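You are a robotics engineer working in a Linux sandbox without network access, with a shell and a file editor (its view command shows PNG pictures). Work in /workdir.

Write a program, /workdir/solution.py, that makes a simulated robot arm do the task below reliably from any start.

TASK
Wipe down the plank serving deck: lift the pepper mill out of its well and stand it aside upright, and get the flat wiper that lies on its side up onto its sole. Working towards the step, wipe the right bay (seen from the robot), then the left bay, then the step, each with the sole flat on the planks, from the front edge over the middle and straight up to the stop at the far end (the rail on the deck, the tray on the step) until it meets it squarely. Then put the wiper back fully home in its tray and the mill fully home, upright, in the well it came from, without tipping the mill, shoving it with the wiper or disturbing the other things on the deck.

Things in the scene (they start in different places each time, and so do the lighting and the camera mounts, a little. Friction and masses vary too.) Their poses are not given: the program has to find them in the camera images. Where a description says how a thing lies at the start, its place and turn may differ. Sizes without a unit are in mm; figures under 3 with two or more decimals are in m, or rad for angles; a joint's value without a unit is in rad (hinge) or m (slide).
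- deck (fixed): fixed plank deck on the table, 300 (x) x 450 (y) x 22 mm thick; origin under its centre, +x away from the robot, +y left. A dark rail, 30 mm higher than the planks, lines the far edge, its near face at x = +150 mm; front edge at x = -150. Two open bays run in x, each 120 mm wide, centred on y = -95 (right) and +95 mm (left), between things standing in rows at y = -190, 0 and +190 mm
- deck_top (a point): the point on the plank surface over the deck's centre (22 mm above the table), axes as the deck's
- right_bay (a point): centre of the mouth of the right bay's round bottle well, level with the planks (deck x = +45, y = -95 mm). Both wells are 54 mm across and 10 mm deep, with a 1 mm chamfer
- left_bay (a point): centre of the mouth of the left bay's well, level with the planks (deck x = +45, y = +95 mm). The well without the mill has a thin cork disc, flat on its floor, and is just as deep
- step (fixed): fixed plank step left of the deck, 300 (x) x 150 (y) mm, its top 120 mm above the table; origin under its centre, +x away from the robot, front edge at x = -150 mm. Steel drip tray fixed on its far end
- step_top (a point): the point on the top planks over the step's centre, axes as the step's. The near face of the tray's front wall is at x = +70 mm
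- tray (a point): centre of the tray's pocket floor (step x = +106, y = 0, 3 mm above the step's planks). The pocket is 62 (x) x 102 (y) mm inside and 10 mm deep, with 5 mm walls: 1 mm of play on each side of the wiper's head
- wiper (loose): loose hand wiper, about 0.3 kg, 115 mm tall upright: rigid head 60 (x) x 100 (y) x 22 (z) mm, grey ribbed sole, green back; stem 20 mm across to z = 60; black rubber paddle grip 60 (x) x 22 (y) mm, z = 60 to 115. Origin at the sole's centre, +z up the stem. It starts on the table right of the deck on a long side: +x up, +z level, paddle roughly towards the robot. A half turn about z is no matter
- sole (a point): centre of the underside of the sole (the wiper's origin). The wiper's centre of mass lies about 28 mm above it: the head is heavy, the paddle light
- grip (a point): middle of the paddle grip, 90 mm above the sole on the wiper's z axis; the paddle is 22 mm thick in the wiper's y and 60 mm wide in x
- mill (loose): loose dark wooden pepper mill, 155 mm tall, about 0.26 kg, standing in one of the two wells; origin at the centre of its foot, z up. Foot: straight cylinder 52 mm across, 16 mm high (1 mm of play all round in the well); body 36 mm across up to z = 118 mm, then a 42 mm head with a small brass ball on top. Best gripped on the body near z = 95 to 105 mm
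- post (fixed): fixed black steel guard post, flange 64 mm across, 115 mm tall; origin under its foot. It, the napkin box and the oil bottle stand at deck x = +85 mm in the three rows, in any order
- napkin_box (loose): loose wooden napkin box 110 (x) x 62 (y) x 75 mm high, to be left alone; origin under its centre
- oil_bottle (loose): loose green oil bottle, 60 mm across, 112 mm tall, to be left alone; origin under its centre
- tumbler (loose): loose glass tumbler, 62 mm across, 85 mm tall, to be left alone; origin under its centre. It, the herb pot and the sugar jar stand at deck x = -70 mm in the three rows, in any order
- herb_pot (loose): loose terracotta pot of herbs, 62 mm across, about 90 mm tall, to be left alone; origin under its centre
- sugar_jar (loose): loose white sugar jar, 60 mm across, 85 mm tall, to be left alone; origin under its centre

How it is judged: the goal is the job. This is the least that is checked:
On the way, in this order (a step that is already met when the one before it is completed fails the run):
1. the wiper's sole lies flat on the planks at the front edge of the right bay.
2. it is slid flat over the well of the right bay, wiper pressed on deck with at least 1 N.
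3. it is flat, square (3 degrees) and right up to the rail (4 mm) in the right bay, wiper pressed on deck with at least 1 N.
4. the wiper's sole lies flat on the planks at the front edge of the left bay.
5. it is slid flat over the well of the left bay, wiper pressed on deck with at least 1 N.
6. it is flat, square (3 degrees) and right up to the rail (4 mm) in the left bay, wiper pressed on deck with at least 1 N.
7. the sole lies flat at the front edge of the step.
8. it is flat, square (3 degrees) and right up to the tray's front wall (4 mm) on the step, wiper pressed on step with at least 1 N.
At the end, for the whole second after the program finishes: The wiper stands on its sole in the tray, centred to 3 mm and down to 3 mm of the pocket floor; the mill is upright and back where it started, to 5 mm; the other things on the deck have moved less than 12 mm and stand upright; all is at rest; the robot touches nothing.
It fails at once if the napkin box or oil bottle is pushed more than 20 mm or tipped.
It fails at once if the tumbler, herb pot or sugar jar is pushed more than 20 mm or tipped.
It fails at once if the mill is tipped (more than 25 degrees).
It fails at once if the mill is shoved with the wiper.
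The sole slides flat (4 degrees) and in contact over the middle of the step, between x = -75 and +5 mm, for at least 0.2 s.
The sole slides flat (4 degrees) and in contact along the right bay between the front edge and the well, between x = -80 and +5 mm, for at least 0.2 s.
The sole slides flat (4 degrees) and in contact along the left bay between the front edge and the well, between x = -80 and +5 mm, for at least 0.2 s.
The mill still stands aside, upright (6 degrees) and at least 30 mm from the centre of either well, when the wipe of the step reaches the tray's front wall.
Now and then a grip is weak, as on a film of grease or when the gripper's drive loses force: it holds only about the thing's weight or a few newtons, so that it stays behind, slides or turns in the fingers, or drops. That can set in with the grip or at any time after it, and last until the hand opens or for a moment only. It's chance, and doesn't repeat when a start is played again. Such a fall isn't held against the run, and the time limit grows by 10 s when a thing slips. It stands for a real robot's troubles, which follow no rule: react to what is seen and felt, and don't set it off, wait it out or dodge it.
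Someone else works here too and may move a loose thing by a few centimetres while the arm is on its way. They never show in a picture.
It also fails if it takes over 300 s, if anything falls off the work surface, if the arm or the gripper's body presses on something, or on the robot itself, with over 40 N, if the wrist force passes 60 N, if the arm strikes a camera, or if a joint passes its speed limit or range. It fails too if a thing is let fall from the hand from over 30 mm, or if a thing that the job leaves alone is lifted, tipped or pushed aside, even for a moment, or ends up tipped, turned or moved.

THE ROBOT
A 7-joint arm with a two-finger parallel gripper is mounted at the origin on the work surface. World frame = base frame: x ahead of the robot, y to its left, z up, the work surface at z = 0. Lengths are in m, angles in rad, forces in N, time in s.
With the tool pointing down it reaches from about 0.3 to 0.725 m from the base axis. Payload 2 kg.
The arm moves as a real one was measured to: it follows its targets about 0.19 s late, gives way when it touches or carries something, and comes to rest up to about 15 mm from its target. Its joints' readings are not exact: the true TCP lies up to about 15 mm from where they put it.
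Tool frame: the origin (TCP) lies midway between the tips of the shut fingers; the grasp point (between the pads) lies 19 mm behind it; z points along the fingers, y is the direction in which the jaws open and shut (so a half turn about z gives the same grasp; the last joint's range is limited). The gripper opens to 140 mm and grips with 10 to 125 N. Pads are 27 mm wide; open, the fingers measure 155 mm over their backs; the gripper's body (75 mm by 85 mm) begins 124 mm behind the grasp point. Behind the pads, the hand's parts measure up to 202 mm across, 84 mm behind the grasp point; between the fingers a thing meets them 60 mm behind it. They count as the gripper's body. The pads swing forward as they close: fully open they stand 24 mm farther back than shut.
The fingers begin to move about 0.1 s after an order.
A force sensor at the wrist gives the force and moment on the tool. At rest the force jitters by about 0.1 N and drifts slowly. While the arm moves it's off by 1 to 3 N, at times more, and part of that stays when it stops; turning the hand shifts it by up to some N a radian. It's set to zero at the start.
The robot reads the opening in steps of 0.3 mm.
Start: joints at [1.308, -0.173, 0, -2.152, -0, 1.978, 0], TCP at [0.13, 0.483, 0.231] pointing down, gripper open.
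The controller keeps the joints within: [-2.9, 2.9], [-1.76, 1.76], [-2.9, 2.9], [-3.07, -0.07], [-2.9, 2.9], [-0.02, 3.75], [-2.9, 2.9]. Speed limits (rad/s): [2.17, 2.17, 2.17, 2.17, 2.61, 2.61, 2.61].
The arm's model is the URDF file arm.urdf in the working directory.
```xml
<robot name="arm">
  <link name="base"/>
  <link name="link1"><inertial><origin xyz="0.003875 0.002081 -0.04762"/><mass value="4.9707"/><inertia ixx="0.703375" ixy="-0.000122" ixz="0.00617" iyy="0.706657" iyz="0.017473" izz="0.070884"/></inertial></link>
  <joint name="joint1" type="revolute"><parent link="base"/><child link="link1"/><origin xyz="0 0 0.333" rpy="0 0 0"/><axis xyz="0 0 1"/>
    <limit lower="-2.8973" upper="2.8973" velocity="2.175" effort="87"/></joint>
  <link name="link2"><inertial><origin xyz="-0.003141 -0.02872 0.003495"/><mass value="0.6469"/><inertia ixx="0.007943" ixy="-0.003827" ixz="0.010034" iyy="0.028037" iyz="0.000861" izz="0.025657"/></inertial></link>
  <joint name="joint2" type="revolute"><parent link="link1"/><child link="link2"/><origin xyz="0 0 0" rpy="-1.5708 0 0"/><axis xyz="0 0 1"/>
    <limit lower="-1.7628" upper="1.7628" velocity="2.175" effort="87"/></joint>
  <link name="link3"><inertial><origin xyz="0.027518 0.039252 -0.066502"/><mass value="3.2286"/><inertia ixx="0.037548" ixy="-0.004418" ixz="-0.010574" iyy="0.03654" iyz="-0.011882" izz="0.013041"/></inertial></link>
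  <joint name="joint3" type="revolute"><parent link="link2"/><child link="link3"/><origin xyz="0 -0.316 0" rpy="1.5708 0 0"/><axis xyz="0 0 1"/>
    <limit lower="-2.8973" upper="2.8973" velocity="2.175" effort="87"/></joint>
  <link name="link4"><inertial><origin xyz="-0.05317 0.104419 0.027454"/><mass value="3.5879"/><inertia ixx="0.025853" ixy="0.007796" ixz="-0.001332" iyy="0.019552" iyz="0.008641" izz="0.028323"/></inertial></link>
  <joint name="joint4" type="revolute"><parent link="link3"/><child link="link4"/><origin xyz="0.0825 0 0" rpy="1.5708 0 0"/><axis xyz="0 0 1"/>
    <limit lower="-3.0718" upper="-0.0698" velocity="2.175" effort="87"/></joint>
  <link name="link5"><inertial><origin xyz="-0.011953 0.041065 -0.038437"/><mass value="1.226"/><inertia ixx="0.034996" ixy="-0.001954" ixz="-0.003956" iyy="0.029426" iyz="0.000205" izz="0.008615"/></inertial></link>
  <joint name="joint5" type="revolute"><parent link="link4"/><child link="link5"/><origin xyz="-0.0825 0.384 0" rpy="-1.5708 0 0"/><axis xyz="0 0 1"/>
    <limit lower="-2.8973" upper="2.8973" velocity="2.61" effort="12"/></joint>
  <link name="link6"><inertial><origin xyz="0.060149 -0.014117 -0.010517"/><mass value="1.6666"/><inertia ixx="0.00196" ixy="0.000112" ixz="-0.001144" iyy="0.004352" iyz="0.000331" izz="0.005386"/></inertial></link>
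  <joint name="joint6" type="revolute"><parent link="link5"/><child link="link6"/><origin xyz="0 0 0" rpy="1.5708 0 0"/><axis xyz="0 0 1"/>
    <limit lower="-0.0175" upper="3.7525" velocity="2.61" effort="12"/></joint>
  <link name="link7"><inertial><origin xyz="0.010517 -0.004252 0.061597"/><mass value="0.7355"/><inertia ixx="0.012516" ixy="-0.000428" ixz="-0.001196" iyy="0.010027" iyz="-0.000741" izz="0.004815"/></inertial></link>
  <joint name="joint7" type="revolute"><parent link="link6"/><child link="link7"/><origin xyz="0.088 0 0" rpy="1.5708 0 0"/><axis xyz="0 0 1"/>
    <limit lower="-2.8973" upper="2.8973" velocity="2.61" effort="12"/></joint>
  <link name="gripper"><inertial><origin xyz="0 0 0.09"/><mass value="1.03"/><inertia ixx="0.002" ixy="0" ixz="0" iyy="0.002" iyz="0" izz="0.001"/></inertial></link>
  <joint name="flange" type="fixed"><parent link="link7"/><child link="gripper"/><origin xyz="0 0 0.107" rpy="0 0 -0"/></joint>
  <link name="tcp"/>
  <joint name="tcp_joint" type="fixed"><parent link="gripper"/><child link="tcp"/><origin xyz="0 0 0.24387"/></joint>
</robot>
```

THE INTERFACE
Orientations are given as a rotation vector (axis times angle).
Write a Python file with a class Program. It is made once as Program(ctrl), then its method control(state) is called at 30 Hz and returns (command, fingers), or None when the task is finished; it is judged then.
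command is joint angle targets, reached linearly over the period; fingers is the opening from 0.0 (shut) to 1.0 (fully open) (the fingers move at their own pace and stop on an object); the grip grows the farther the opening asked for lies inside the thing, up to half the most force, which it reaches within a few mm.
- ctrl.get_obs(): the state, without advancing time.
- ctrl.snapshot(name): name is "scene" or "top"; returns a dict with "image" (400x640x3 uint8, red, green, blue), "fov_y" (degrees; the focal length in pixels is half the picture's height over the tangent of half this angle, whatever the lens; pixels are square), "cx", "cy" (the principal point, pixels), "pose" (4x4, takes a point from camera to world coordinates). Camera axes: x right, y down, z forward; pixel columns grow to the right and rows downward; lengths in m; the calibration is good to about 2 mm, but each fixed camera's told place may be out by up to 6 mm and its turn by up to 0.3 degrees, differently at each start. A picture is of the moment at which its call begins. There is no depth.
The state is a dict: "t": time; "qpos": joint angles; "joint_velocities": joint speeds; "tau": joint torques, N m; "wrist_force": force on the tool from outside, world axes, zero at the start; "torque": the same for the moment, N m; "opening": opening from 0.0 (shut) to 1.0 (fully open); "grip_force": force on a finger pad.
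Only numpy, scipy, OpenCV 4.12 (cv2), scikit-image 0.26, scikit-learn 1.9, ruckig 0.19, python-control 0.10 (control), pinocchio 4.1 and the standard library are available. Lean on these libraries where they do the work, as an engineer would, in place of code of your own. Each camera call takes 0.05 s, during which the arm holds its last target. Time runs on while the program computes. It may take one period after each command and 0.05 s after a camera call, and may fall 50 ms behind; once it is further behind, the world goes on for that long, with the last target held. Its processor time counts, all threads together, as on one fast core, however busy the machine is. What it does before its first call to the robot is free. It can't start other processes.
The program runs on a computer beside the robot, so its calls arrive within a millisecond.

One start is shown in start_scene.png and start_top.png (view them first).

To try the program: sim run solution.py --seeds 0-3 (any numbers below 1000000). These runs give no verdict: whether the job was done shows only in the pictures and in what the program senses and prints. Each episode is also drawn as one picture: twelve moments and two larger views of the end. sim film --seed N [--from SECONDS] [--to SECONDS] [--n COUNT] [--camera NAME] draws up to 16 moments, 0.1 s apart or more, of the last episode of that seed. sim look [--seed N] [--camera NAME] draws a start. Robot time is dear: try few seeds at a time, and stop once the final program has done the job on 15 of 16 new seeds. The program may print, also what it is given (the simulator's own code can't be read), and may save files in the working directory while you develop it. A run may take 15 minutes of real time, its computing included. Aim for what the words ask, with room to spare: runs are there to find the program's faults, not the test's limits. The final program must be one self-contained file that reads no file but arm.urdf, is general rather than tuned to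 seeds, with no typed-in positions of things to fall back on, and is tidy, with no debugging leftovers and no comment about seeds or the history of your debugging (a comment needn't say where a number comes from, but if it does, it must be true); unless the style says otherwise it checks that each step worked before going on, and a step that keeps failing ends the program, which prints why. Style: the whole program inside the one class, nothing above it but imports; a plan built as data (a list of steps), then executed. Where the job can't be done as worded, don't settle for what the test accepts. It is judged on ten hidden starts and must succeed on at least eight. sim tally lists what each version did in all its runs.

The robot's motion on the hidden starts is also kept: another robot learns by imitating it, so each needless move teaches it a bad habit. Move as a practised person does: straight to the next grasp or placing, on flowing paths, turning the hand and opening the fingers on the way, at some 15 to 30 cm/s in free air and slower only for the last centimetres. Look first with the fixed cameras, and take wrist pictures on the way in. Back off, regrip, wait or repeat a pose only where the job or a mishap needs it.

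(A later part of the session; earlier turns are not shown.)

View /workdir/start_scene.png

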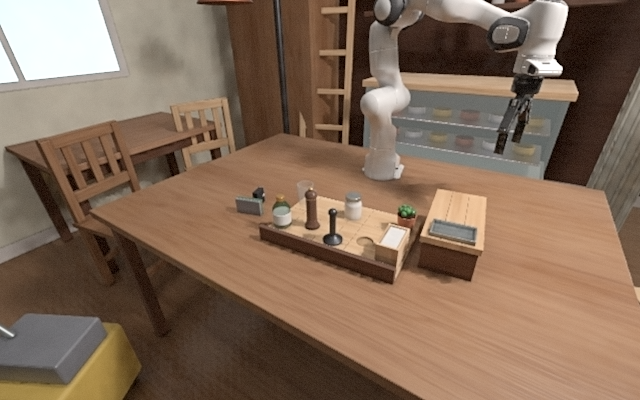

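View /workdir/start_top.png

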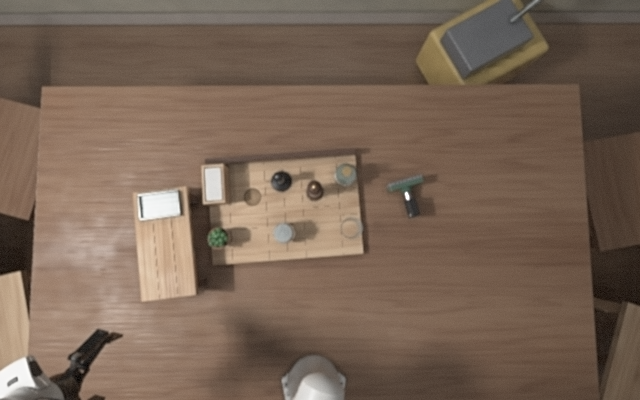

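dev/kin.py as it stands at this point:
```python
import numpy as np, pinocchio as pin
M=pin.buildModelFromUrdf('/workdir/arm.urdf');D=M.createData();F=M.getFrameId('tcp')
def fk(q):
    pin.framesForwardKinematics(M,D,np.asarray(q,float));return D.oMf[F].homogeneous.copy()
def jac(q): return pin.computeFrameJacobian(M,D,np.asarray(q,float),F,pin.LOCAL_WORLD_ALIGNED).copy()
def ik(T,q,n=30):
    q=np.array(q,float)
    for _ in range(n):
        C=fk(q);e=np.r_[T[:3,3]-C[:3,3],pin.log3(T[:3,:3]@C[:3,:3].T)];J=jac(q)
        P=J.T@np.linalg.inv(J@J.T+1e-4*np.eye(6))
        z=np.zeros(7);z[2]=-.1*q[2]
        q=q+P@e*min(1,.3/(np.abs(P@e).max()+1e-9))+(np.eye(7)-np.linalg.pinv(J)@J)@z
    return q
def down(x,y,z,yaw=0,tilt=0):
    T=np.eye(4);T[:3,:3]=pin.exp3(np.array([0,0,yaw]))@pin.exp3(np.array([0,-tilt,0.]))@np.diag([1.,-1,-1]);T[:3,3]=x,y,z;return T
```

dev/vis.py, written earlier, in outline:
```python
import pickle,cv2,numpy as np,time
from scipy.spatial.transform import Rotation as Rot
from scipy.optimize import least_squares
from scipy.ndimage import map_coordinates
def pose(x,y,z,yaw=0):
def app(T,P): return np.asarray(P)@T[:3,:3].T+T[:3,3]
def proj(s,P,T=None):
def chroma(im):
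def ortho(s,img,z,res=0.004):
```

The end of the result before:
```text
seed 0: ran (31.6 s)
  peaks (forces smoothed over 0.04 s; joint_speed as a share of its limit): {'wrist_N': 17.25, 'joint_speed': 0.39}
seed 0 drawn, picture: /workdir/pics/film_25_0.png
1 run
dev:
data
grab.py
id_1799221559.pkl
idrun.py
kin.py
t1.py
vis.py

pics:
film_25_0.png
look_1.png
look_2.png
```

```bash
cd /workdir/dev; mv id_*.pkl id0.pkl; python -c "import matplotlib; print(matplotlib.__version__)"; cat > a1.py <<'E'
import pickle,numpy as np,cv2,pinocchio as pin
from kin import *; from vis import *
np.set_printoptions(precision=4,suppress=True,linewidth=200)
log,pics=pickle.load(open('id0.pkl','rb'))
t=np.array([l[0]['t'] for l in log]);q=np.array([l[0]['qpos'] for l in log]);qd=np.array([l[1] for l in log]);v=np.array([l[0]['joint_velocities'] for l in log]);tau=np.array([l[0]['tau'] for l in log]);Fw=np.array([l[0]['wrist_force'] for l in log])
for k in range(0,len(t),5):
    print(f'{t[k]:.2f}',(fk(qd[k])[:3,3]*1000).round(1),((fk(q[k])-fk(qd[k]))[:3,3]*1000).round(1),((qd[k]-q[k])*1000).round(1),Fw[k].round(1),round(log[k][0]['opening'],3))
A=[]
for n,o,s in pics:
    T=fk(o['qpos']);u,w=proj(s,app(T,[0,0,-.06])).astype(int)
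    im=cv2.copyMakeBorder(s['image'][...,::-1],100,100,100,100,0)
    c=cv2.resize(im[w+50:w+150,u+50:u+150],None,fx=4,fy=4,interpolation=cv2.INTER_CUBIC)
    g=o['opening']*.07
    for p in ([0,0,0],[.0135,g,-.024*o['opening']**2],[-.0135,g,-.024*o['opening']**2],[.0135,-g,-.024*o['opening']**2],[-.0135,-g,-.024*o['opening']**2]):
        x=(proj(s,app(T,p))-[u-50,w-50]+.5)*4-.5
        cv2.circle(c,tuple(x.round().astype(int)),2,(0,0,255),-1)
    A.append(c)
cv2.imwrite('/tmp/a.png',np.vstack([np.hstack(A[i*4:i*4+4]) for i in range(5)]))
E
python a1.py
```

View /tmp/a.png

```text
3.11.2
0.00 [129.9 482.8 231. ] [0. 0. 0.] [0. 0. 0. 0. 0. 0. 0.] [0. 0. 0.] 1.001
0.27 [132.4 482.7 230.9] [-2.5  0.1  0.1] [-4.5  1.7 -0.4  1.6 -0.   0.1 10.1] [-0.  -0.2 -0. ] 1.001
0.43 [146.7 481.7 230.4] [-16.4   1.    0.6] [-29.2  11.2  -2.9  10.5  -0.1   0.7  65.4] [-0.6  0.1  0. ] 1.001
0.60 [176.4 478.4 229.3] [-37.9   1.9   1. ] [-66.3  29.3  -6.3  28.9  -0.2   2.  143.1] [-1.5  0.1  0.1] 1.001
0.77 [218.  470.6 227.5] [-56.1   2.7   0.6] [-96.7  49.9  -7.3  51.9  -0.4   3.8 213.6] [-2.1 -0.2  0.8] 1.001
0.93 [263.9 457.7 225.2] [-63.6   6.9   1.3] [-109.6   61.    -5.7   63.5   -0.7    4.5  254.4] [-0.4 -0.1 -1.1] 1.001
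1.10 [304.9 442.  222.9] [-58.7  10.4   1.4] [-101.9   59.6   -2.6   62.9   -0.9    3.6  251.8] [ 0.7 -0.  -0.3] 1.001
1.27 [333.8 428.6 221.1] [-43.8   8.4   0.3] [-75.8  48.3   0.9  53.7  -1.    2.8 206.3] [ 1.  -0.2 -0.3] 1.001
1.43 [347.6 421.3 220.2] [-24.6   1.1  -1.4] [-39.8  32.4   3.8  39.7  -1.1   2.8 133.6] [ 1.9 -1.7 -0.3] 1.001
1.60 [350. 420. 220.] [-9.  -6.1 -2.8] [-9.4 18.4  4.6 26.6 -1.1  2.9 64.5] [ 1.5 -0.6 -0.3] 1.001
1.77 [350. 420. 220.] [-4.3 -7.5 -3.2] [-1.1 12.2  4.6 20.4 -1.1  3.  31.2] [ 0.9 -0.7 -0.4] 1.001
1.93 [350. 420. 220.] [-4.  -7.  -2.9] [-1.1 11.6  4.6 19.  -1.1  3.  21.3] [ 1.  -0.7  0. ] 1.001
2.10 [350. 420. 220.] [-3.9 -6.9 -2.8] [-1.1 11.6  4.6 18.7 -1.1  3.  19. ] [ 0.8 -0.8 -0.2] 1.001
2.27 [350. 420. 220.] [-3.9 -6.9 -2.8] [-1.1 11.6  4.6 18.7 -1.1  3.  18.4] [ 0.7 -0.8 -0.1] 1.001
2.43 [350. 420. 220.] [-3.9 -6.9 -2.8] [-1.2 11.6  4.6 18.7 -1.1  3.  18.2] [ 0.5 -0.7 -0.3] 1.001
2.70 [362.6 406.9 220. ] [-16.3   6.1  -2.8] [-33.    6.4   3.7  12.6  -1.4   3.8 -14.6] [ 0.5 -0.2 -0.4] 1.001
2.87 [384.9 381.3 220.1] [-33.1  27.   -2.9] [-79.9  -3.4   2.1   1.2  -2.    5.5 -75.6] [-0.5 -0.2  0.1] 1.001
3.03 [411.2 346.1 220.1] [-39.7  44.2  -2.9] [-109.5  -16.1    0.3  -13.7   -2.7    7.7 -118.1] [ 0.3 -0.4  0.7] 1.001
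3.20 [433.1 311.6 220.1] [-31.1  47.3  -2.8] [-106.1  -28.     2.4  -27.7   -3.4    9.8 -118.3] [ 0.4 -0.9 -0. ] 1.001
3.37 [445.9 288.2 220. ] [-15.1  34.7  -3.3] [-73.5 -35.6   5.8 -35.6  -3.8  11.1 -86.3] [ 1.3 -2.  -0.1] 1.001
3.53 [449.9 280.2 220. ] [-1.8 14.3 -4.1] [-29.3 -34.5   6.7 -32.7  -4.   11.6 -42.6] [ 2.  -1.6 -0.8] 1.001
3.70 [450. 280. 220.] [ 3.6  2.2 -3.8] [ -4.7 -28.9   6.6 -26.7  -4.   11.6 -16.7] [ 1.1 -1.6 -0.1] 1.001
3.87 [450. 280. 220.] [ 3.   1.5 -3.4] [ -3.4 -25.5   5.9 -23.7  -4.   11.6 -13.8] [ 0.6 -0.8 -0.2] 1.001
4.03 [450. 280. 220.] [ 2.6  1.6 -3.4] [ -3.4 -24.7   5.3 -22.9  -4.   11.6 -13.8] [ 0.4 -0.6  0.1] 1.001
4.20 [450. 280. 220.] [ 2.5  1.5 -3.5] [ -3.4 -24.7   5.3 -22.6  -4.   11.6 -13.7] [ 0.6 -0.6  0.1] 1.001
4.37 [450. 280. 220.] [ 2.5  1.5 -3.5] [ -3.4 -24.7   5.3 -22.6  -4.   11.6 -13.7] [ 0.7 -0.5 -0.1] 1.001
4.63 [456.6 272.6 220.1] [-4.1  8.9 -3.6] [-21.6 -19.4   5.  -16.3  -3.7  10.6 -32.2] [ 0.7 -0.5  0. ] 1.001
4.80 [475.1 250.3 220.3] [-21.1  28.8  -3.8] [-69.2  -3.9   4.3   2.1  -2.9   7.6 -78.1] [ 0.   0.3 -0.4] 1.001
4.97 [501.1 213.9 220.4] [-36.8  47.7  -3.9] [-111.8   19.6    3.2   30.2   -1.6    3.1 -121.1] [0.4 0.5 0.4] 1.001
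5.13 [525.7 172.3 220.3] [-40.8  53.6  -2.8] [-121.6   42.1    3.1   54.9   -0.3   -1.8 -133.8] [-0.8 -0.6 -1.1] 1.001
5.30 [542.2 138.5 220.1] [-31.7  43.5  -1.4] [ -97.9   45.8    5.8   57.4    0.7   -5.5 -111.1] [ 1.6 -1.4 -0.4] 1.001
5.47 [549.2 122.1 220. ] [-18.3  21.   -2. ] [-51.9  32.9   7.   44.4   1.2  -7.2 -65.9] [ 0.9 -1.9  0.1] 1.001
5.63 [550. 120. 220.] [-8.3  0.8 -3.2] [-12.   17.7   6.9  29.1   1.3  -7.4 -25.9] [ 0.8 -1.7 -0. ] 1.001
5.80 [550. 120. 220.] [-5.1 -3.2 -3.6] [ -3.7  11.2   6.8  22.3   1.3  -7.4 -15.2] [ 0.8 -0.7 -0.2] 1.001
5.97 [550. 120. 220.] [-4.8 -2.1 -3.3] [ -3.7  10.5   4.9  20.9   1.3  -7.4 -15.2] [ 0.8 -0.9  0.3] 1.001
6.13 [550. 120. 220.] [-4.7 -1.8 -3.2] [ -3.7  10.5   4.5  20.6   1.3  -7.4 -15.2] [ 0.6 -0.8 -0. ] 1.001
6.30 [550. 120. 220.] [-4.7 -1.8 -3.2] [ -3.7  10.5   4.5  20.6   1.3  -7.4 -15.2] [ 0.6 -0.7 -0.1] 1.001
6.57 [550.9 115.3 220. ] [-5.7  2.9 -3.2] [-12.1  10.3   4.4  20.3   1.3  -7.4 -23.7] [ 0.7 -0.9 -0.3] 1.001
6.73 [555.1  90.5 220. ] [-9.7 27.  -3.2] [-55.    8.9   3.9  18.6   1.2  -7.1 -65.7] [0.6 0.  0.2] 1.001
6.90 [559.9  43.8 220. ] [-11.6  59.4  -3.2] [-111.4    6.4    3.    15.6    1.1   -6.5 -120.6] [-0.   0.8  1.1] 1.001
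7.07 [560.4 -13.1 220. ] [-6.1 75.9 -3.2] [-139.2    3.4    2.6   11.8    0.9   -5.8 -150.3] [0.6 0.3 0.4] 1.001
7.23 [556.1 -62.9 220. ] [ 1.8 67.2 -3.2] [-126.6    0.7    5.9    8.6    0.8   -5.2 -138.8] [ 1.1  0.2 -0.3] 1.001
7.40 [551.5 -92.3 220. ] [ 4.  39.8 -3.2] [-80.6  -0.9   8.6   6.6   0.7  -4.8 -93.7] [ 0.7 -1.8  0.9] 1.001
7.57 [ 550. -100.  220.] [ 0.6 10.1 -3.2] [-27.   -1.3   8.7   6.1   0.7  -4.7 -40.8] [ 0.7 -2.2 -0.3] 1.001
7.73 [ 550. -100.  220.] [-1.5 -2.4 -3.2] [ -4.4  -1.3   8.7   6.1   0.7  -4.7 -15.9] [ 0.6 -1.4  0.1] 1.001
7.90 [ 550. -100.  220.] [-1.3 -1.1 -3.2] [ -4.1  -1.3   6.2   6.1   0.7  -4.7 -14.5] [ 0.7 -0.4  0. ] 1.001
8.07 [ 550. -100.  220.] [-1.1 -0.1 -3.2] [ -4.1  -1.3   4.4   6.1   0.7  -4.7 -14.5] [ 0.6 -0.6  0.1] 1.001
8.23 [ 550. -100.  220.] [-1.1 -0.1 -3.2] [ -4.1  -1.3   4.3   6.1   0.7  -4.7 -14.5] [ 0.9 -0.7  0.1] 1.001
8.40 [ 550. -100.  220.] [-1.1 -0.1 -3.2] [ -4.1  -1.3   4.3   6.1   0.7  -4.7 -14.5] [ 0.8 -1.  -0. ] 1.001
8.67 [ 537.2 -100.7  222.6] [11.7  0.6 -5.7] [-12.2 -40.3   7.  -34.3  -0.4  -3.4 -19.3] [ 0.7 -0.9  0. ] 1.001
8.83 [ 502.7 -101.9  227. ] [ 44.7   1.8 -10.2] [ -33.1 -140.1   14.1 -137.1   -3.4    0.2  -31.1] [ 1.7 -0.5 -0.2] 1.001
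9.00 [ 456.5 -101.9  227.7] [73.1 -0.2 -9.4] [ -51.3 -230.5   23.4 -227.4   -7.2    5.   -38.6] [ 2.  -1.1  0.1] 1.001
9.17 [ 418.2 -100.8  223.5] [73.6 -3.9 -0.8] [ -49.7 -237.4   27.3 -236.2  -10.5   11.7  -34. ] [ 1.5 -1.3 -0.1] 1.001
9.33 [ 401.3 -100.1  220.3] [47.1 -3.3  4.4] [ -33.7 -157.9   23.8 -159.1  -11.9   14.6  -22.9] [ 0.4 -1.1 -0.1] 1.001
9.50 [ 400. -100.  220.] [16.6  1.3  2.4] [-19.7 -63.6  17.3 -64.8 -12.   14.8 -15.5] [-1.  -0.7  0. ] 1.001
9.67 [ 400. -100.  220.] [3.8 4.9 0.4] [-16.7 -22.9  13.4 -23.7 -12.   14.8 -14.9] [-0.1 -1.   0.2] 1.001
9.83 [ 400. -100.  220.] [ 1.4  6.  -0.9] [-16.7 -17.6  12.2 -16.4 -12.   14.8 -14.9] [ 0.6 -0.8  0.2] 1.001
10.00 [ 400. -100.  220.] [ 1.1  6.  -1.2] [-16.6 -17.6  12.2 -15.7 -12.   14.8 -14.9] [ 1.  -1.   0.2] 1.001
10.17 [ 400. -100.  220.] [ 1.1  6.  -1.2] [-16.5 -17.6  12.2 -15.7 -12.   14.8 -14.9] [ 0.4 -0.8  0.3] 1.001
10.43 [ 402.2 -103.9  219.5] [-1.2  9.9 -0.7] [-23.7  -7.2  11.3  -8.1 -11.6  17.6 -23.2] [ 0.8 -1.1  0. ] 1.001
10.60 [ 410.9 -120.2  217.2] [-9.7 24.7  1.7] [-50.   35.3   7.8  22.9 -10.   27.5 -53.8] [ 1.1 -0.3  0.4] 1.001
10.77 [ 425.3 -152.5  211.4] [-21.3  46.6   6.2] [-82.4 106.3   1.4  79.1  -7.   33.3 -93.5] [-0.2  0.   0.5] 1.001
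10.93 [ 440.3 -199.   200.6] [-27.4  67.6  13.5] [-104.6  168.2   -7.2  129.    -3.    36.1 -125.4] [ 0.7 -0.4 -0.2] 1.001
11.10 [ 450.1 -252.1  185.4] [-23.6  79.1  21.6] [-110.8  195.4  -11.5  151.6    1.2   35.  -138. ] [ 0.9 -1.   0.1] 1.001
11.27 [ 452.9 -300.5  169.1] [-15.3  74.8  24.4] [ -99.3  182.2   -9.   145.4    4.9   28.3 -126.7] [ 0.7 -0.7  0.8] 1.001
11.43 [ 451.6 -333.8  156.5] [-9.6 55.5 18.9] [-71.  135.9  -4.1 115.6   7.3  17.4 -95.7] [ 1.2 -1.9 -1. ] 1.001
11.60 [ 450.2 -348.3  150.7] [-8.7 29.3  7.6] [-35.1  74.6  -0.1  73.2   8.4   6.  -56.5] [ 0.3 -2.  -0.4] 1.001
11.77 [ 450. -350.  150.] [-9.1  9.4 -2.1] [ -7.8  25.1   1.2  35.9   8.5  -0.3 -27.2] [ 0.5 -2.2 -0.5] 1.001
11.93 [ 450. -350.  150.] [-7.   3.9 -4.5] [ -2.7   7.4   1.1  19.3   8.5  -0.5 -20.1] [ 1.4 -0.9 -0.2] 1.001
12.10 [ 450. -350.  150.] [-5.6  2.8 -3.2] [ -2.7   6.5   1.1  15.2   8.5  -0.5 -19.5] [ 0.8 -0.9 -0.2] 1.001
12.27 [ 450. -350.  150.] [-5.2  2.5 -2.7] [ -2.6   6.5   1.1  14.3   8.5  -0.5 -19.4] [ 0.6 -1.1 -0. ] 1.001
12.43 [ 450. -350.  150.] [-5.2  2.5 -2.7] [ -2.7   6.5   1.1  14.3   8.5  -0.5 -19.3] [ 0.5 -0.5  0. ] 1.001
12.70 [ 446.9 -351.7  148.9] [-2.1  4.2 -1.7] [ -8.9   3.7   1.7   7.7   8.3   3.3 -24.9] [ 0.9 -0.5 -0.1] 1.001
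12.87 [ 430.4 -360.4  143.2] [14.2 12.6  4. ] [-41.2 -10.9   4.6 -26.8   7.1  23.2 -52.5] [ 1.  -0.4 -0.2] 0.84
13.03 [ 399.1 -374.4  132.7] [38.2 20.3 12.5] [-85.8 -38.3  10.1 -86.2   5.   58.3 -89. ] [ 1.9 -0.1  0.8] 0.543
13.20 [ 360.4 -387.7  119.8] [53.3 16.7 13.7] [-110.1  -70.    16.7 -132.     2.4   78.1 -107.4] [ 1.6 -0.4  0.7] 0.499
13.37 [ 326.  -395.9  108.5] [50.   6.   9.2] [-103.1  -85.4   22.5 -139.9    0.1   76.7  -97.6] [ 1.1 -0.8 -0.7] 0.499
13.53 [ 305.4 -399.3  101.8] [31.5 -2.7  3. ] [ -71.9  -76.4   25.7 -110.8   -1.2   59.6  -65.9] [-0.2 -0.5 -1. ] 0.499
13.70 [ 300. -400.  100.] [10.2 -5.  -2.8] [-33.6 -53.4  22.8 -64.4  -1.6  36.3 -30.5] [-0.3 -1.2 -0.5] 0.499
13.87 [ 300. -400.  100.] [ 0.8 -3.  -4.9] [-15.6 -35.   17.7 -34.3  -1.6  22.5 -15.3] [-0.3 -0.8  0.1] 0.499
14.03 [ 300. -400.  100.] [ 1.5 -0.4 -4.3] [-14.8 -27.1  12.9 -25.9  -1.6  19.  -14.8] [ 0.6 -0.3  0.2] 0.499
14.20 [ 300. -400.  100.] [ 2.4  0.3 -3.9] [-14.8 -25.4  10.7 -24.6  -1.6  18.2 -14.8] [ 0.9 -0.6  0.1] 0.499
14.37 [ 300. -400.  100.] [ 2.4  0.3 -3.9] [-14.8 -25.4  10.7 -24.3  -1.6  17.8 -14.8] [ 0.5 -0.6  0.2] 0.499
14.53 [ 300. -400.  100.] [ 2.4  0.3 -4. ] [-14.8 -25.4  10.7 -24.2  -1.6  17.7 -14.8] [ 1.  -0.8  0.2] 0.499
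14.80 [ 300.2 -400.4   92.6] [2.2 0.7 3.4] [-19.  -11.8  14.9 -29.4  -1.3  36.4 -15.1] [ 0.6 -1.   0. ] 0.457
14.97 [ 300.5 -400.9   77.3] [ 1.8  1.5 16.5] [-26.9  16.6  22.7 -32.9  -0.5  64.5 -15.6] [ 0.6 -0.9  0.7] 0.162
15.13 [ 300.4 -400.9   58.9] [ 1.1  2.5 26.1] [-31.4  43.6  26.8 -27.6   0.4  81.4 -16.3] [ 0.1 -0.5  0.6] 0.0
15.30 [ 300.2 -400.3   45.1] [ 0.5  2.9 22.9] [-29.8  42.8  25.1 -19.3   1.1  71.6 -16.8] [ 0.5 -0.8 -0.2] 0.0
15.47 [ 300.  -400.    40.2] [-0.3  3.4 10.3] [-23.9  19.1  19.2 -11.2   1.3  43.  -17. ] [ 0.7 -0.8 -0.6] 0.0
15.63 [ 300. -400.   40.] [-0.6  3.6  0.5] [-19.1  -1.6  14.6  -8.2   1.3  22.  -17. ] [ 1.1 -0.8 -0.6] 0.0
15.80 [ 300. -400.   40.] [-0.4  3.2 -1. ] [-17.8  -5.5  13.4  -8.2   1.3  17.5 -17. ] [ 0.8 -0.7  0.1] 0.0
15.97 [ 300. -400.   40.] [-0.2  3.1 -1. ] [-17.7  -5.5  13.2  -8.2   1.3  16.7 -17. ] [ 0.8 -0.5 -0. ] 0.0
16.13 [ 300. -400.   40.] [-0.1  3.  -0.9] [-17.7  -5.5  13.2  -8.2   1.3  16.6 -17. ] [ 0.6 -0.7  0.1] 0.0
16.30 [ 300. -400.   40.] [-0.1  3.  -0.9] [-17.7  -5.5  13.1  -8.2   1.3  16.5 -17. ] [ 0.9 -0.7 -0.1] 0.0
16.57 [ 300. -400.   38.] [-0.1  3.   1.1] [-20.9  -1.3  16.3  -9.2   0.9  21.6 -16.7] [ 0.8 -0.4  0.1] 0.0
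16.73 [ 300.  -400.    35.5] [0.2 2.8 3.6] [-21.6   3.8  16.9 -10.3   0.6  27.  -16.5] [ 0.7 -0.4  0.4] 0.0
16.90 [ 300. -400.   33.] [0.3 2.6 5. ] [-20.4   7.   15.7 -10.5   0.4  29.3 -16.3] [ 1.1 -0.6  0.3] 0.0
17.07 [ 300.  -400.    30.5] [0.2 2.7 5. ] [-19.3   7.3  14.8 -10.    0.2  29.3 -16.2] [ 0.7 -1.   0.1] 0.0
17.23 [ 300. -400.   28.] [0.2 2.8 4.7] [-18.7   6.8  14.2  -9.9   0.1  29.  -16.1] [ 0.7 -1.1  0.3] 0.0
17.40 [ 300.  -400.    25.5] [0.2 2.8 4.6] [-18.3   6.7  13.8  -9.9   0.1  29.  -16.1] [ 0.4 -0.9  0.1] 0.0
17.57 [ 300. -400.   23.] [0.2 2.7 4.7] [-18.1   6.8  13.6  -9.9   0.1  29.  -16.1] [ 0.6 -0.4 -0.7] 0.0
17.73 [ 300.  -400.    20.5] [0.2 2.7 4.7] [-18.    6.9  13.4  -9.8   0.   29.1 -16. ] [ 0.6 -0.5 -0.2] 0.0
17.90 [ 300. -400.   18.] [0.2 2.7 4.7] [-17.9   7.   13.3  -9.7   0.   29.1 -16. ] [ 0.7 -0.5  0.1] 0.0
18.07 [ 300.  -400.    15.5] [0.2 2.7 4.7] [-17.9   7.1  13.3  -9.7   0.   29.1 -16. ] [ 0.7 -0.3  0.4] 0.0
18.23 [ 300. -400.   13.] [0.2 2.7 4.7] [-17.8   7.2  13.3  -9.6  -0.   29.1 -16. ] [ 0.5 -1.2  0. ] 0.0
18.40 [ 300.  -400.    10.5] [0.2 2.6 4.7] [-17.8   7.3  13.2  -9.5  -0.   29.1 -16. ] [ 0.9 -0.8  0.1] 0.0
18.57 [ 300. -400.    8.] [0.2 2.6 4.7] [-17.8   7.4  13.2  -9.5  -0.   29.2 -16. ] [ 0.6 -0.5  0.4] 0.0
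18.73 [ 300.  -400.     5.5] [0.2 2.6 4.7] [-17.8   7.5  13.2  -9.4  -0.   29.2 -16. ] [ 0.7 -0.4  0.2] 0.0
18.90 [ 300. -400.    3.] [0.2 2.6 4.7] [-17.8   7.6  13.2  -9.3  -0.   29.2 -16. ] [ 0.9 -0.8 -0.1] 0.0
19.07 [ 300.  -400.     0.5] [0.2 2.4 5.2] [-17.7   8.6  13.2  -9.3  -0.   29.9 -16. ] [-0.7  1.2  4.8] -0.0
19.23 [ 300. -400.   -2.] [0.2 2.4 7.6] [-17.5  14.5  13.   -9.7  -0.   36.1 -16. ] [-0.6  1.2  5.9] -0.0
19.40 [ 300.  -400.    -4.5] [ 0.2  2.5 10.1] [-17.5  20.3  13.   -9.9  -0.   42.1 -16. ] [-0.7  0.5  6.2] -0.0
19.57 [ 300. -400.   -7.] [ 0.2  2.4 12.6] [-17.5  26.2  13.   -9.8  -0.   47.8 -16. ] [-0.9  1.2  8.7] -0.0
19.73 [ 300.  -400.    -9.5] [ 0.2  2.4 15. ] [-17.5  32.2  13.   -9.8  -0.   53.5 -16. ] [-1.2  2.  10.9] -0.0
19.90 [ 300. -400.  -12.] [ 0.2  2.4 17.5] [-17.5  38.2  13.   -9.8  -0.   59.3 -16. ] [-2.   2.6 12.7] -0.0
20.07 [ 300.  -400.   -14.5] [ 0.2  2.4 19.9] [-17.4  44.2  13.   -9.7  -0.   65.  -16. ] [-2.   3.  14.9] -0.0
20.23 [ 300.  -400.   -14.5] [ 0.2  2.4 19.9] [-17.4  44.1  13.   -9.5  -0.   64.8 -16. ] [-2.3  3.4 16.4] -0.0
20.40 [ 300.  -400.   -14.5] [ 0.2  2.4 19.9] [-17.4  44.1  13.   -9.5  -0.   64.8 -16. ] [-2.7  3.5 16.5] -0.0
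20.57 [ 300.  -400.   -14.5] [ 0.2  2.4 19.9] [-17.4  44.2  13.   -9.5  -0.   64.8 -16. ] [-2.5  3.5 16.5] -0.0
20.73 [ 300.  -400.   -14.5] [ 0.2  2.4 19.9] [-17.4  44.2  13.   -9.5  -0.   64.8 -16. ] [-2.5  3.8 16.6] -0.0
21.00 [ 300. -400.  -11.] [ 0.2  2.4 16.4] [-17.4  35.8  13.   -9.4  -0.   56.2 -16. ] [-2.6  3.4 16.6] -0.0
21.17 [ 300.  -400.    -7.5] [ 0.2  2.4 12.9] [-17.4  27.5  13.   -9.1  -0.   47.7 -16. ] [-2.3  3.4 15. ] -0.0
21.33 [ 300. -400.   -4.] [0.2 2.4 9.5] [-17.4  19.3  13.   -8.8  -0.   39.1 -16. ] [-1.6  3.  12.8] -0.0
21.50 [ 300.  -400.    -0.5] [0.3 2.4 6. ] [-17.4  11.2  13.   -8.3  -0.   30.4 -16. ] [-1.9  2.8 10.7] -0.0
21.67 [ 300. -400.    3.] [0.3 2.3 2.6] [-17.4   3.2  13.   -7.8  -0.   21.7 -16. ] [-1.5  2.6  8.6] -0.0
21.83 [ 300.  -400.     6.5] [ 0.3  2.3 -0.9] [-17.4  -4.7  13.   -7.1  -0.   13.  -16. ] [-1.5  2.4  6.7] -0.0
22.00 [ 300. -400.   10.] [ 0.3  2.3 -4.3] [-17.4 -12.5  13.   -6.3  -0.    4.3 -16. ] [-1.4  2.1  4.9] -0.0
22.17 [ 300.  -400.    13.5] [ 0.4  2.3 -7.7] [-17.4 -20.3  12.9  -5.5  -0.   -4.5 -16. ] [-0.4  0.9  2.1] -0.0
22.33 [ 300. -400.   17.] [  0.6   2.  -10.7] [-17.4 -27.2  12.8  -4.5  -0.  -13.3 -16. ] [ 0.9 -0.4  0. ] -0.0
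22.50 [ 300.  -400.    20.5] [  1.5   0.9 -12. ] [-17.4 -30.5  12.8  -3.4  -0.  -22.1 -16. ] [ 0.7 -0.6 -0. ] -0.0
22.67 [ 300. -400.   24.] [  2.8  -0.8 -12.1] [-17.4 -31.4  12.8  -2.3  -0.  -30.9 -16. ] [ 0.5 -0.9  0.1] -0.0
22.83 [ 300.  -400.    27.5] [  3.6  -1.8 -12.3] [-17.4 -31.7  12.8  -1.   -0.  -36.8 -16. ] [ 1.  -0.4  0.2] -0.0
23.00 [ 300.1 -400.1   31.9] [  3.6  -1.7 -13.3] [-17.4 -32.9  12.8   1.2  -0.  -40.9 -16. ] [ 0.5 -0.9  0.2] -0.0
23.17 [ 300.2 -400.2   47.1] [  3.2  -1.1 -25.1] [-17.4 -55.8  12.8   8.8  -0.  -70.8 -16. ] [ 0.5 -0.4 -0.5] -0.0
23.33 [ 300.  -400.    58.8] [  3.3  -1.1 -27.3] [-17.4 -60.1  12.8   9.1  -0.  -72.9 -16. ] [ 0.7 -0.4 -0.3] -0.0
23.50 [ 300. -400.   60.] [  4.1  -2.  -13.5] [-17.4 -32.4  12.8   2.1  -0.  -41.  -16. ] [ 0.8 -0.3  0.2] -0.0
23.67 [ 300. -400.   60.] [ 4.2 -2.1 -5.5] [-17.4 -14.3  12.8   1.5  -0.  -25.7 -16. ] [ 0.2 -0.7  0.3] -0.0
23.83 [ 300. -400.   60.] [ 4.  -1.7 -4.9] [-17.4 -12.8  12.8   1.5  -0.  -23.3 -16. ] [ 0.8 -0.9  0. ] -0.0
24.00 [ 300. -400.   60.] [ 3.8 -1.6 -5. ] [-17.4 -12.8  12.8   1.5  -0.  -22.8 -16. ] [ 0.5 -0.8 -0.1] -0.0
24.17 [ 300. -400.   60.] [ 3.8 -1.6 -5. ] [-17.4 -12.8  12.8   1.5  -0.  -22.7 -16. ] [ 0.6 -0.7 -0.1] -0.0
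24.33 [ 300.5 -400.    60. ] [ 3.3 -1.6 -5. ] [-17.  -12.   13.2   2.6  -0.  -23.  -15.2] [ 0.9 -0.9 -0. ] -0.0
24.50 [ 302.2 -400.    60. ] [ 1.8 -1.5 -5. ] [-15.2  -9.4  13.8   6.   -0.1 -23.8 -12.5] [ 0.6 -1.  -0.1] -0.0
24.67 [ 303.8 -400.    60. ] [ 0.7 -1.  -5. ] [-13.   -6.8  12.8   9.4  -0.1 -24.6  -9.8] [ 0.4 -0.5 -0. ] -0.0
24.83 [ 305.5 -400.    60. ] [-0.1 -0.4 -5. ] [-10.7  -4.1  11.1  12.9  -0.2 -25.4  -7.2] [ 0.5 -0.5  0.1] -0.0
25.00 [ 307.2 -400.    60. ] [-1.1  0.1 -5. ] [ -8.2  -1.5   9.5  16.3  -0.2 -26.2  -4.5] [ 0.5 -0.7 -0.1] -0.0
25.17 [ 308.8 -400.    60. ] [-1.7  0.2 -4.6] [ -5.7   1.1   8.   18.9  -0.2 -27.1  -1.9] [ 0.7 -0.7 -0.2] -0.0
25.33 [ 310.5 -400.    60. ] [-2.2  0.1 -4. ] [ -3.1   3.8   6.4  20.8  -0.2 -27.8   0.7] [ 0.5 -0.6 -0.1] -0.0
25.50 [ 312.2 -400.    60. ] [-2.8 -0.  -3.4] [ -0.6   6.5   4.9  22.5  -0.2 -27.6   3.3] [ 0.7 -0.5 -0. ] -0.0
25.67 [ 313.8 -400.    60. ] [-3.4 -0.  -2.7] [  2.    9.1   3.3  24.2  -0.2 -27.3   5.9] [ 0.7 -0.8  0.2] -0.0
25.83 [ 314.5 -400.    60. ] [-3.  -0.1 -2.1] [  3.7  10.2   1.1  23.7  -0.2 -26.4   6.9] [ 0.8 -0.9  0.3] -0.0
26.00 [ 312.8 -400.    60. ] [-0.5 -0.1 -1.7] [  1.8   7.   -1.   18.5  -0.  -24.7   4.2] [ 1.  -0.7  0.2] -0.0
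26.17 [ 311.2 -400.    60. ] [ 1.1  0.1 -1.8] [  0.1   4.3  -1.9  14.9   0.1 -23.4   1.6] [ 0.6 -0.7  0.3] -0.0
26.33 [ 309.5 -400.    60. ] [ 2.7  0.2 -1.8] [ -1.9   1.6  -2.5  11.4   0.1 -22.1  -1.1] [ 0.8 -0.8  0.1] -0.0
26.50 [ 307.8 -400.    60. ] [ 4.3  0.3 -1.8] [ -4.1  -1.   -2.9   7.9   0.2 -20.8  -3.7] [ 0.6 -0.7  0.3] -0.0
26.67 [ 306.2 -400.    60. ] [ 5.8  0.4 -1.9] [ -6.5  -3.6  -3.    4.5   0.2 -19.5  -6.3] [ 0.8 -0.7 -0. ] -0.0
26.83 [ 304.5 -400.    60. ] [ 6.9  0.2 -1.9] [ -8.4  -6.3  -2.6   1.    0.2 -18.2  -9. ] [ 0.6 -0.7  0.3] -0.0
27.00 [ 302.8 -400.    60. ] [ 7.5 -0.5 -2. ] [ -8.8  -8.9  -2.4  -2.4   0.2 -16.9 -11.6] [ 0.4 -0.5  0.3] -0.0
27.17 [ 301.2 -400.    60. ] [ 8.  -1.1 -2. ] [ -8.9 -11.5  -2.3  -5.9   0.2 -15.6 -14.3] [ 0.7 -0.8 -0. ] -0.0
27.33 [ 300.  -399.5   60. ] [ 8.1 -2.2 -2.1] [ -8.4 -14.4  -1.8  -9.6   0.1 -14.4 -15.5] [ 0.8 -0.5 -0.2] -0.0
27.50 [ 300.  -397.8   60. ] [ 7.  -4.  -2.5] [ -5.9 -17.8  -0.3 -13.1   0.  -13.3 -13.4] [ 0.8 -0.5  0.2] -0.0
27.67 [ 300.  -396.2   60. ] [ 6.3 -4.8 -3.3] [ -4.7 -21.3   0.6 -15.7  -0.  -12.3 -11.4] [ 0.5 -0.6  0. ] -0.0
27.83 [ 300.  -394.5   60. ] [ 5.5 -5.6 -4.1] [ -3.2 -24.8   1.1 -18.2  -0.1 -11.2  -9.3] [ 0.3 -0.5 -0. ] -0.0
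28.00 [ 300.  -392.8   60. ] [ 4.9 -6.3 -4.8] [ -1.5 -28.3   1.4 -20.7  -0.1 -10.2  -7.3] [ 0.7 -0.7  0.2] -0.0
28.17 [ 300.  -391.2   60. ] [ 4.2 -7.1 -5.6] [  0.4 -31.7   1.7 -23.2  -0.1  -9.2  -5.2] [ 1.  -0.5  0.2] -0.0
28.33 [ 300.  -389.5   60. ] [ 3.5 -7.8 -6.1] [  2.3 -34.    1.7 -25.   -0.1  -8.2  -3.1] [ 0.9 -0.6  0. ] -0.0
28.50 [ 300.  -387.8   60. ] [ 3.  -8.1 -6.1] [  4.1 -34.5   1.1 -25.8  -0.1  -7.2  -1.1] [ 0.6 -1.1  0. ] -0.0
28.67 [ 300.  -386.2   60. ] [ 2.8 -8.  -5.9] [  4.8 -34.3   0.8 -26.   -0.1  -6.3   1. ] [ 1.  -0.7 -0.2] -0.0
28.83 [ 300.  -385.5   60. ] [ 2.6 -6.9 -5.8] [  4.2 -32.    0.2 -23.4  -0.1  -5.9   1.8] [ 0.8 -0.7 -0.1] -0.0
29.00 [ 300.  -387.2   60. ] [ 2.5 -3.8 -5.7] [  2.  -25.5  -1.2 -15.5  -0.   -6.9  -0.3] [ 1.1 -0.7  0.2] -0.0
29.17 [ 300.  -388.8   60. ] [ 2.5 -2.1 -5.6] [  0.6 -21.6  -2.  -10.9   0.   -7.8  -2.4] [ 0.7 -0.9 -0. ] -0.0
29.33 [ 300.  -390.5   60. ] [ 2.5 -0.5 -5.6] [ -0.9 -18.1  -2.5  -6.5   0.   -8.8  -4.5] [ 0.6 -1.   0.2] -0.0
29.50 [ 300.  -392.2   60. ] [ 2.5  1.2 -5.6] [ -2.7 -14.7  -2.8  -2.    0.1  -9.8  -6.5] [ 0.7 -0.4  0.3] -0.0
29.67 [ 300.  -393.8   60. ] [ 2.5  2.9 -5.6] [ -4.6 -11.2  -2.9   2.5   0.1 -10.8  -8.6] [ 0.7 -0.8 -0.1] -0.0
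29.83 [ 300.  -395.5   60. ] [ 2.5  4.5 -5.6] [ -6.6  -7.7  -3.    7.    0.1 -11.9 -10.6] [ 0.6 -0.8 -0.1] -0.0
30.00 [ 300.  -397.2   60. ] [ 2.3  5.9 -5.5] [ -8.1  -4.3  -2.7  11.3   0.1 -12.9 -12.7] [ 0.7 -0.7 -0.3] -0.0
30.17 [ 300.  -398.8   60. ] [ 2.1  6.3 -5. ] [ -8.4  -0.8  -2.6  14.4   0.1 -14.  -14.7] [ 1.  -0.8  0.1] -0.0
```

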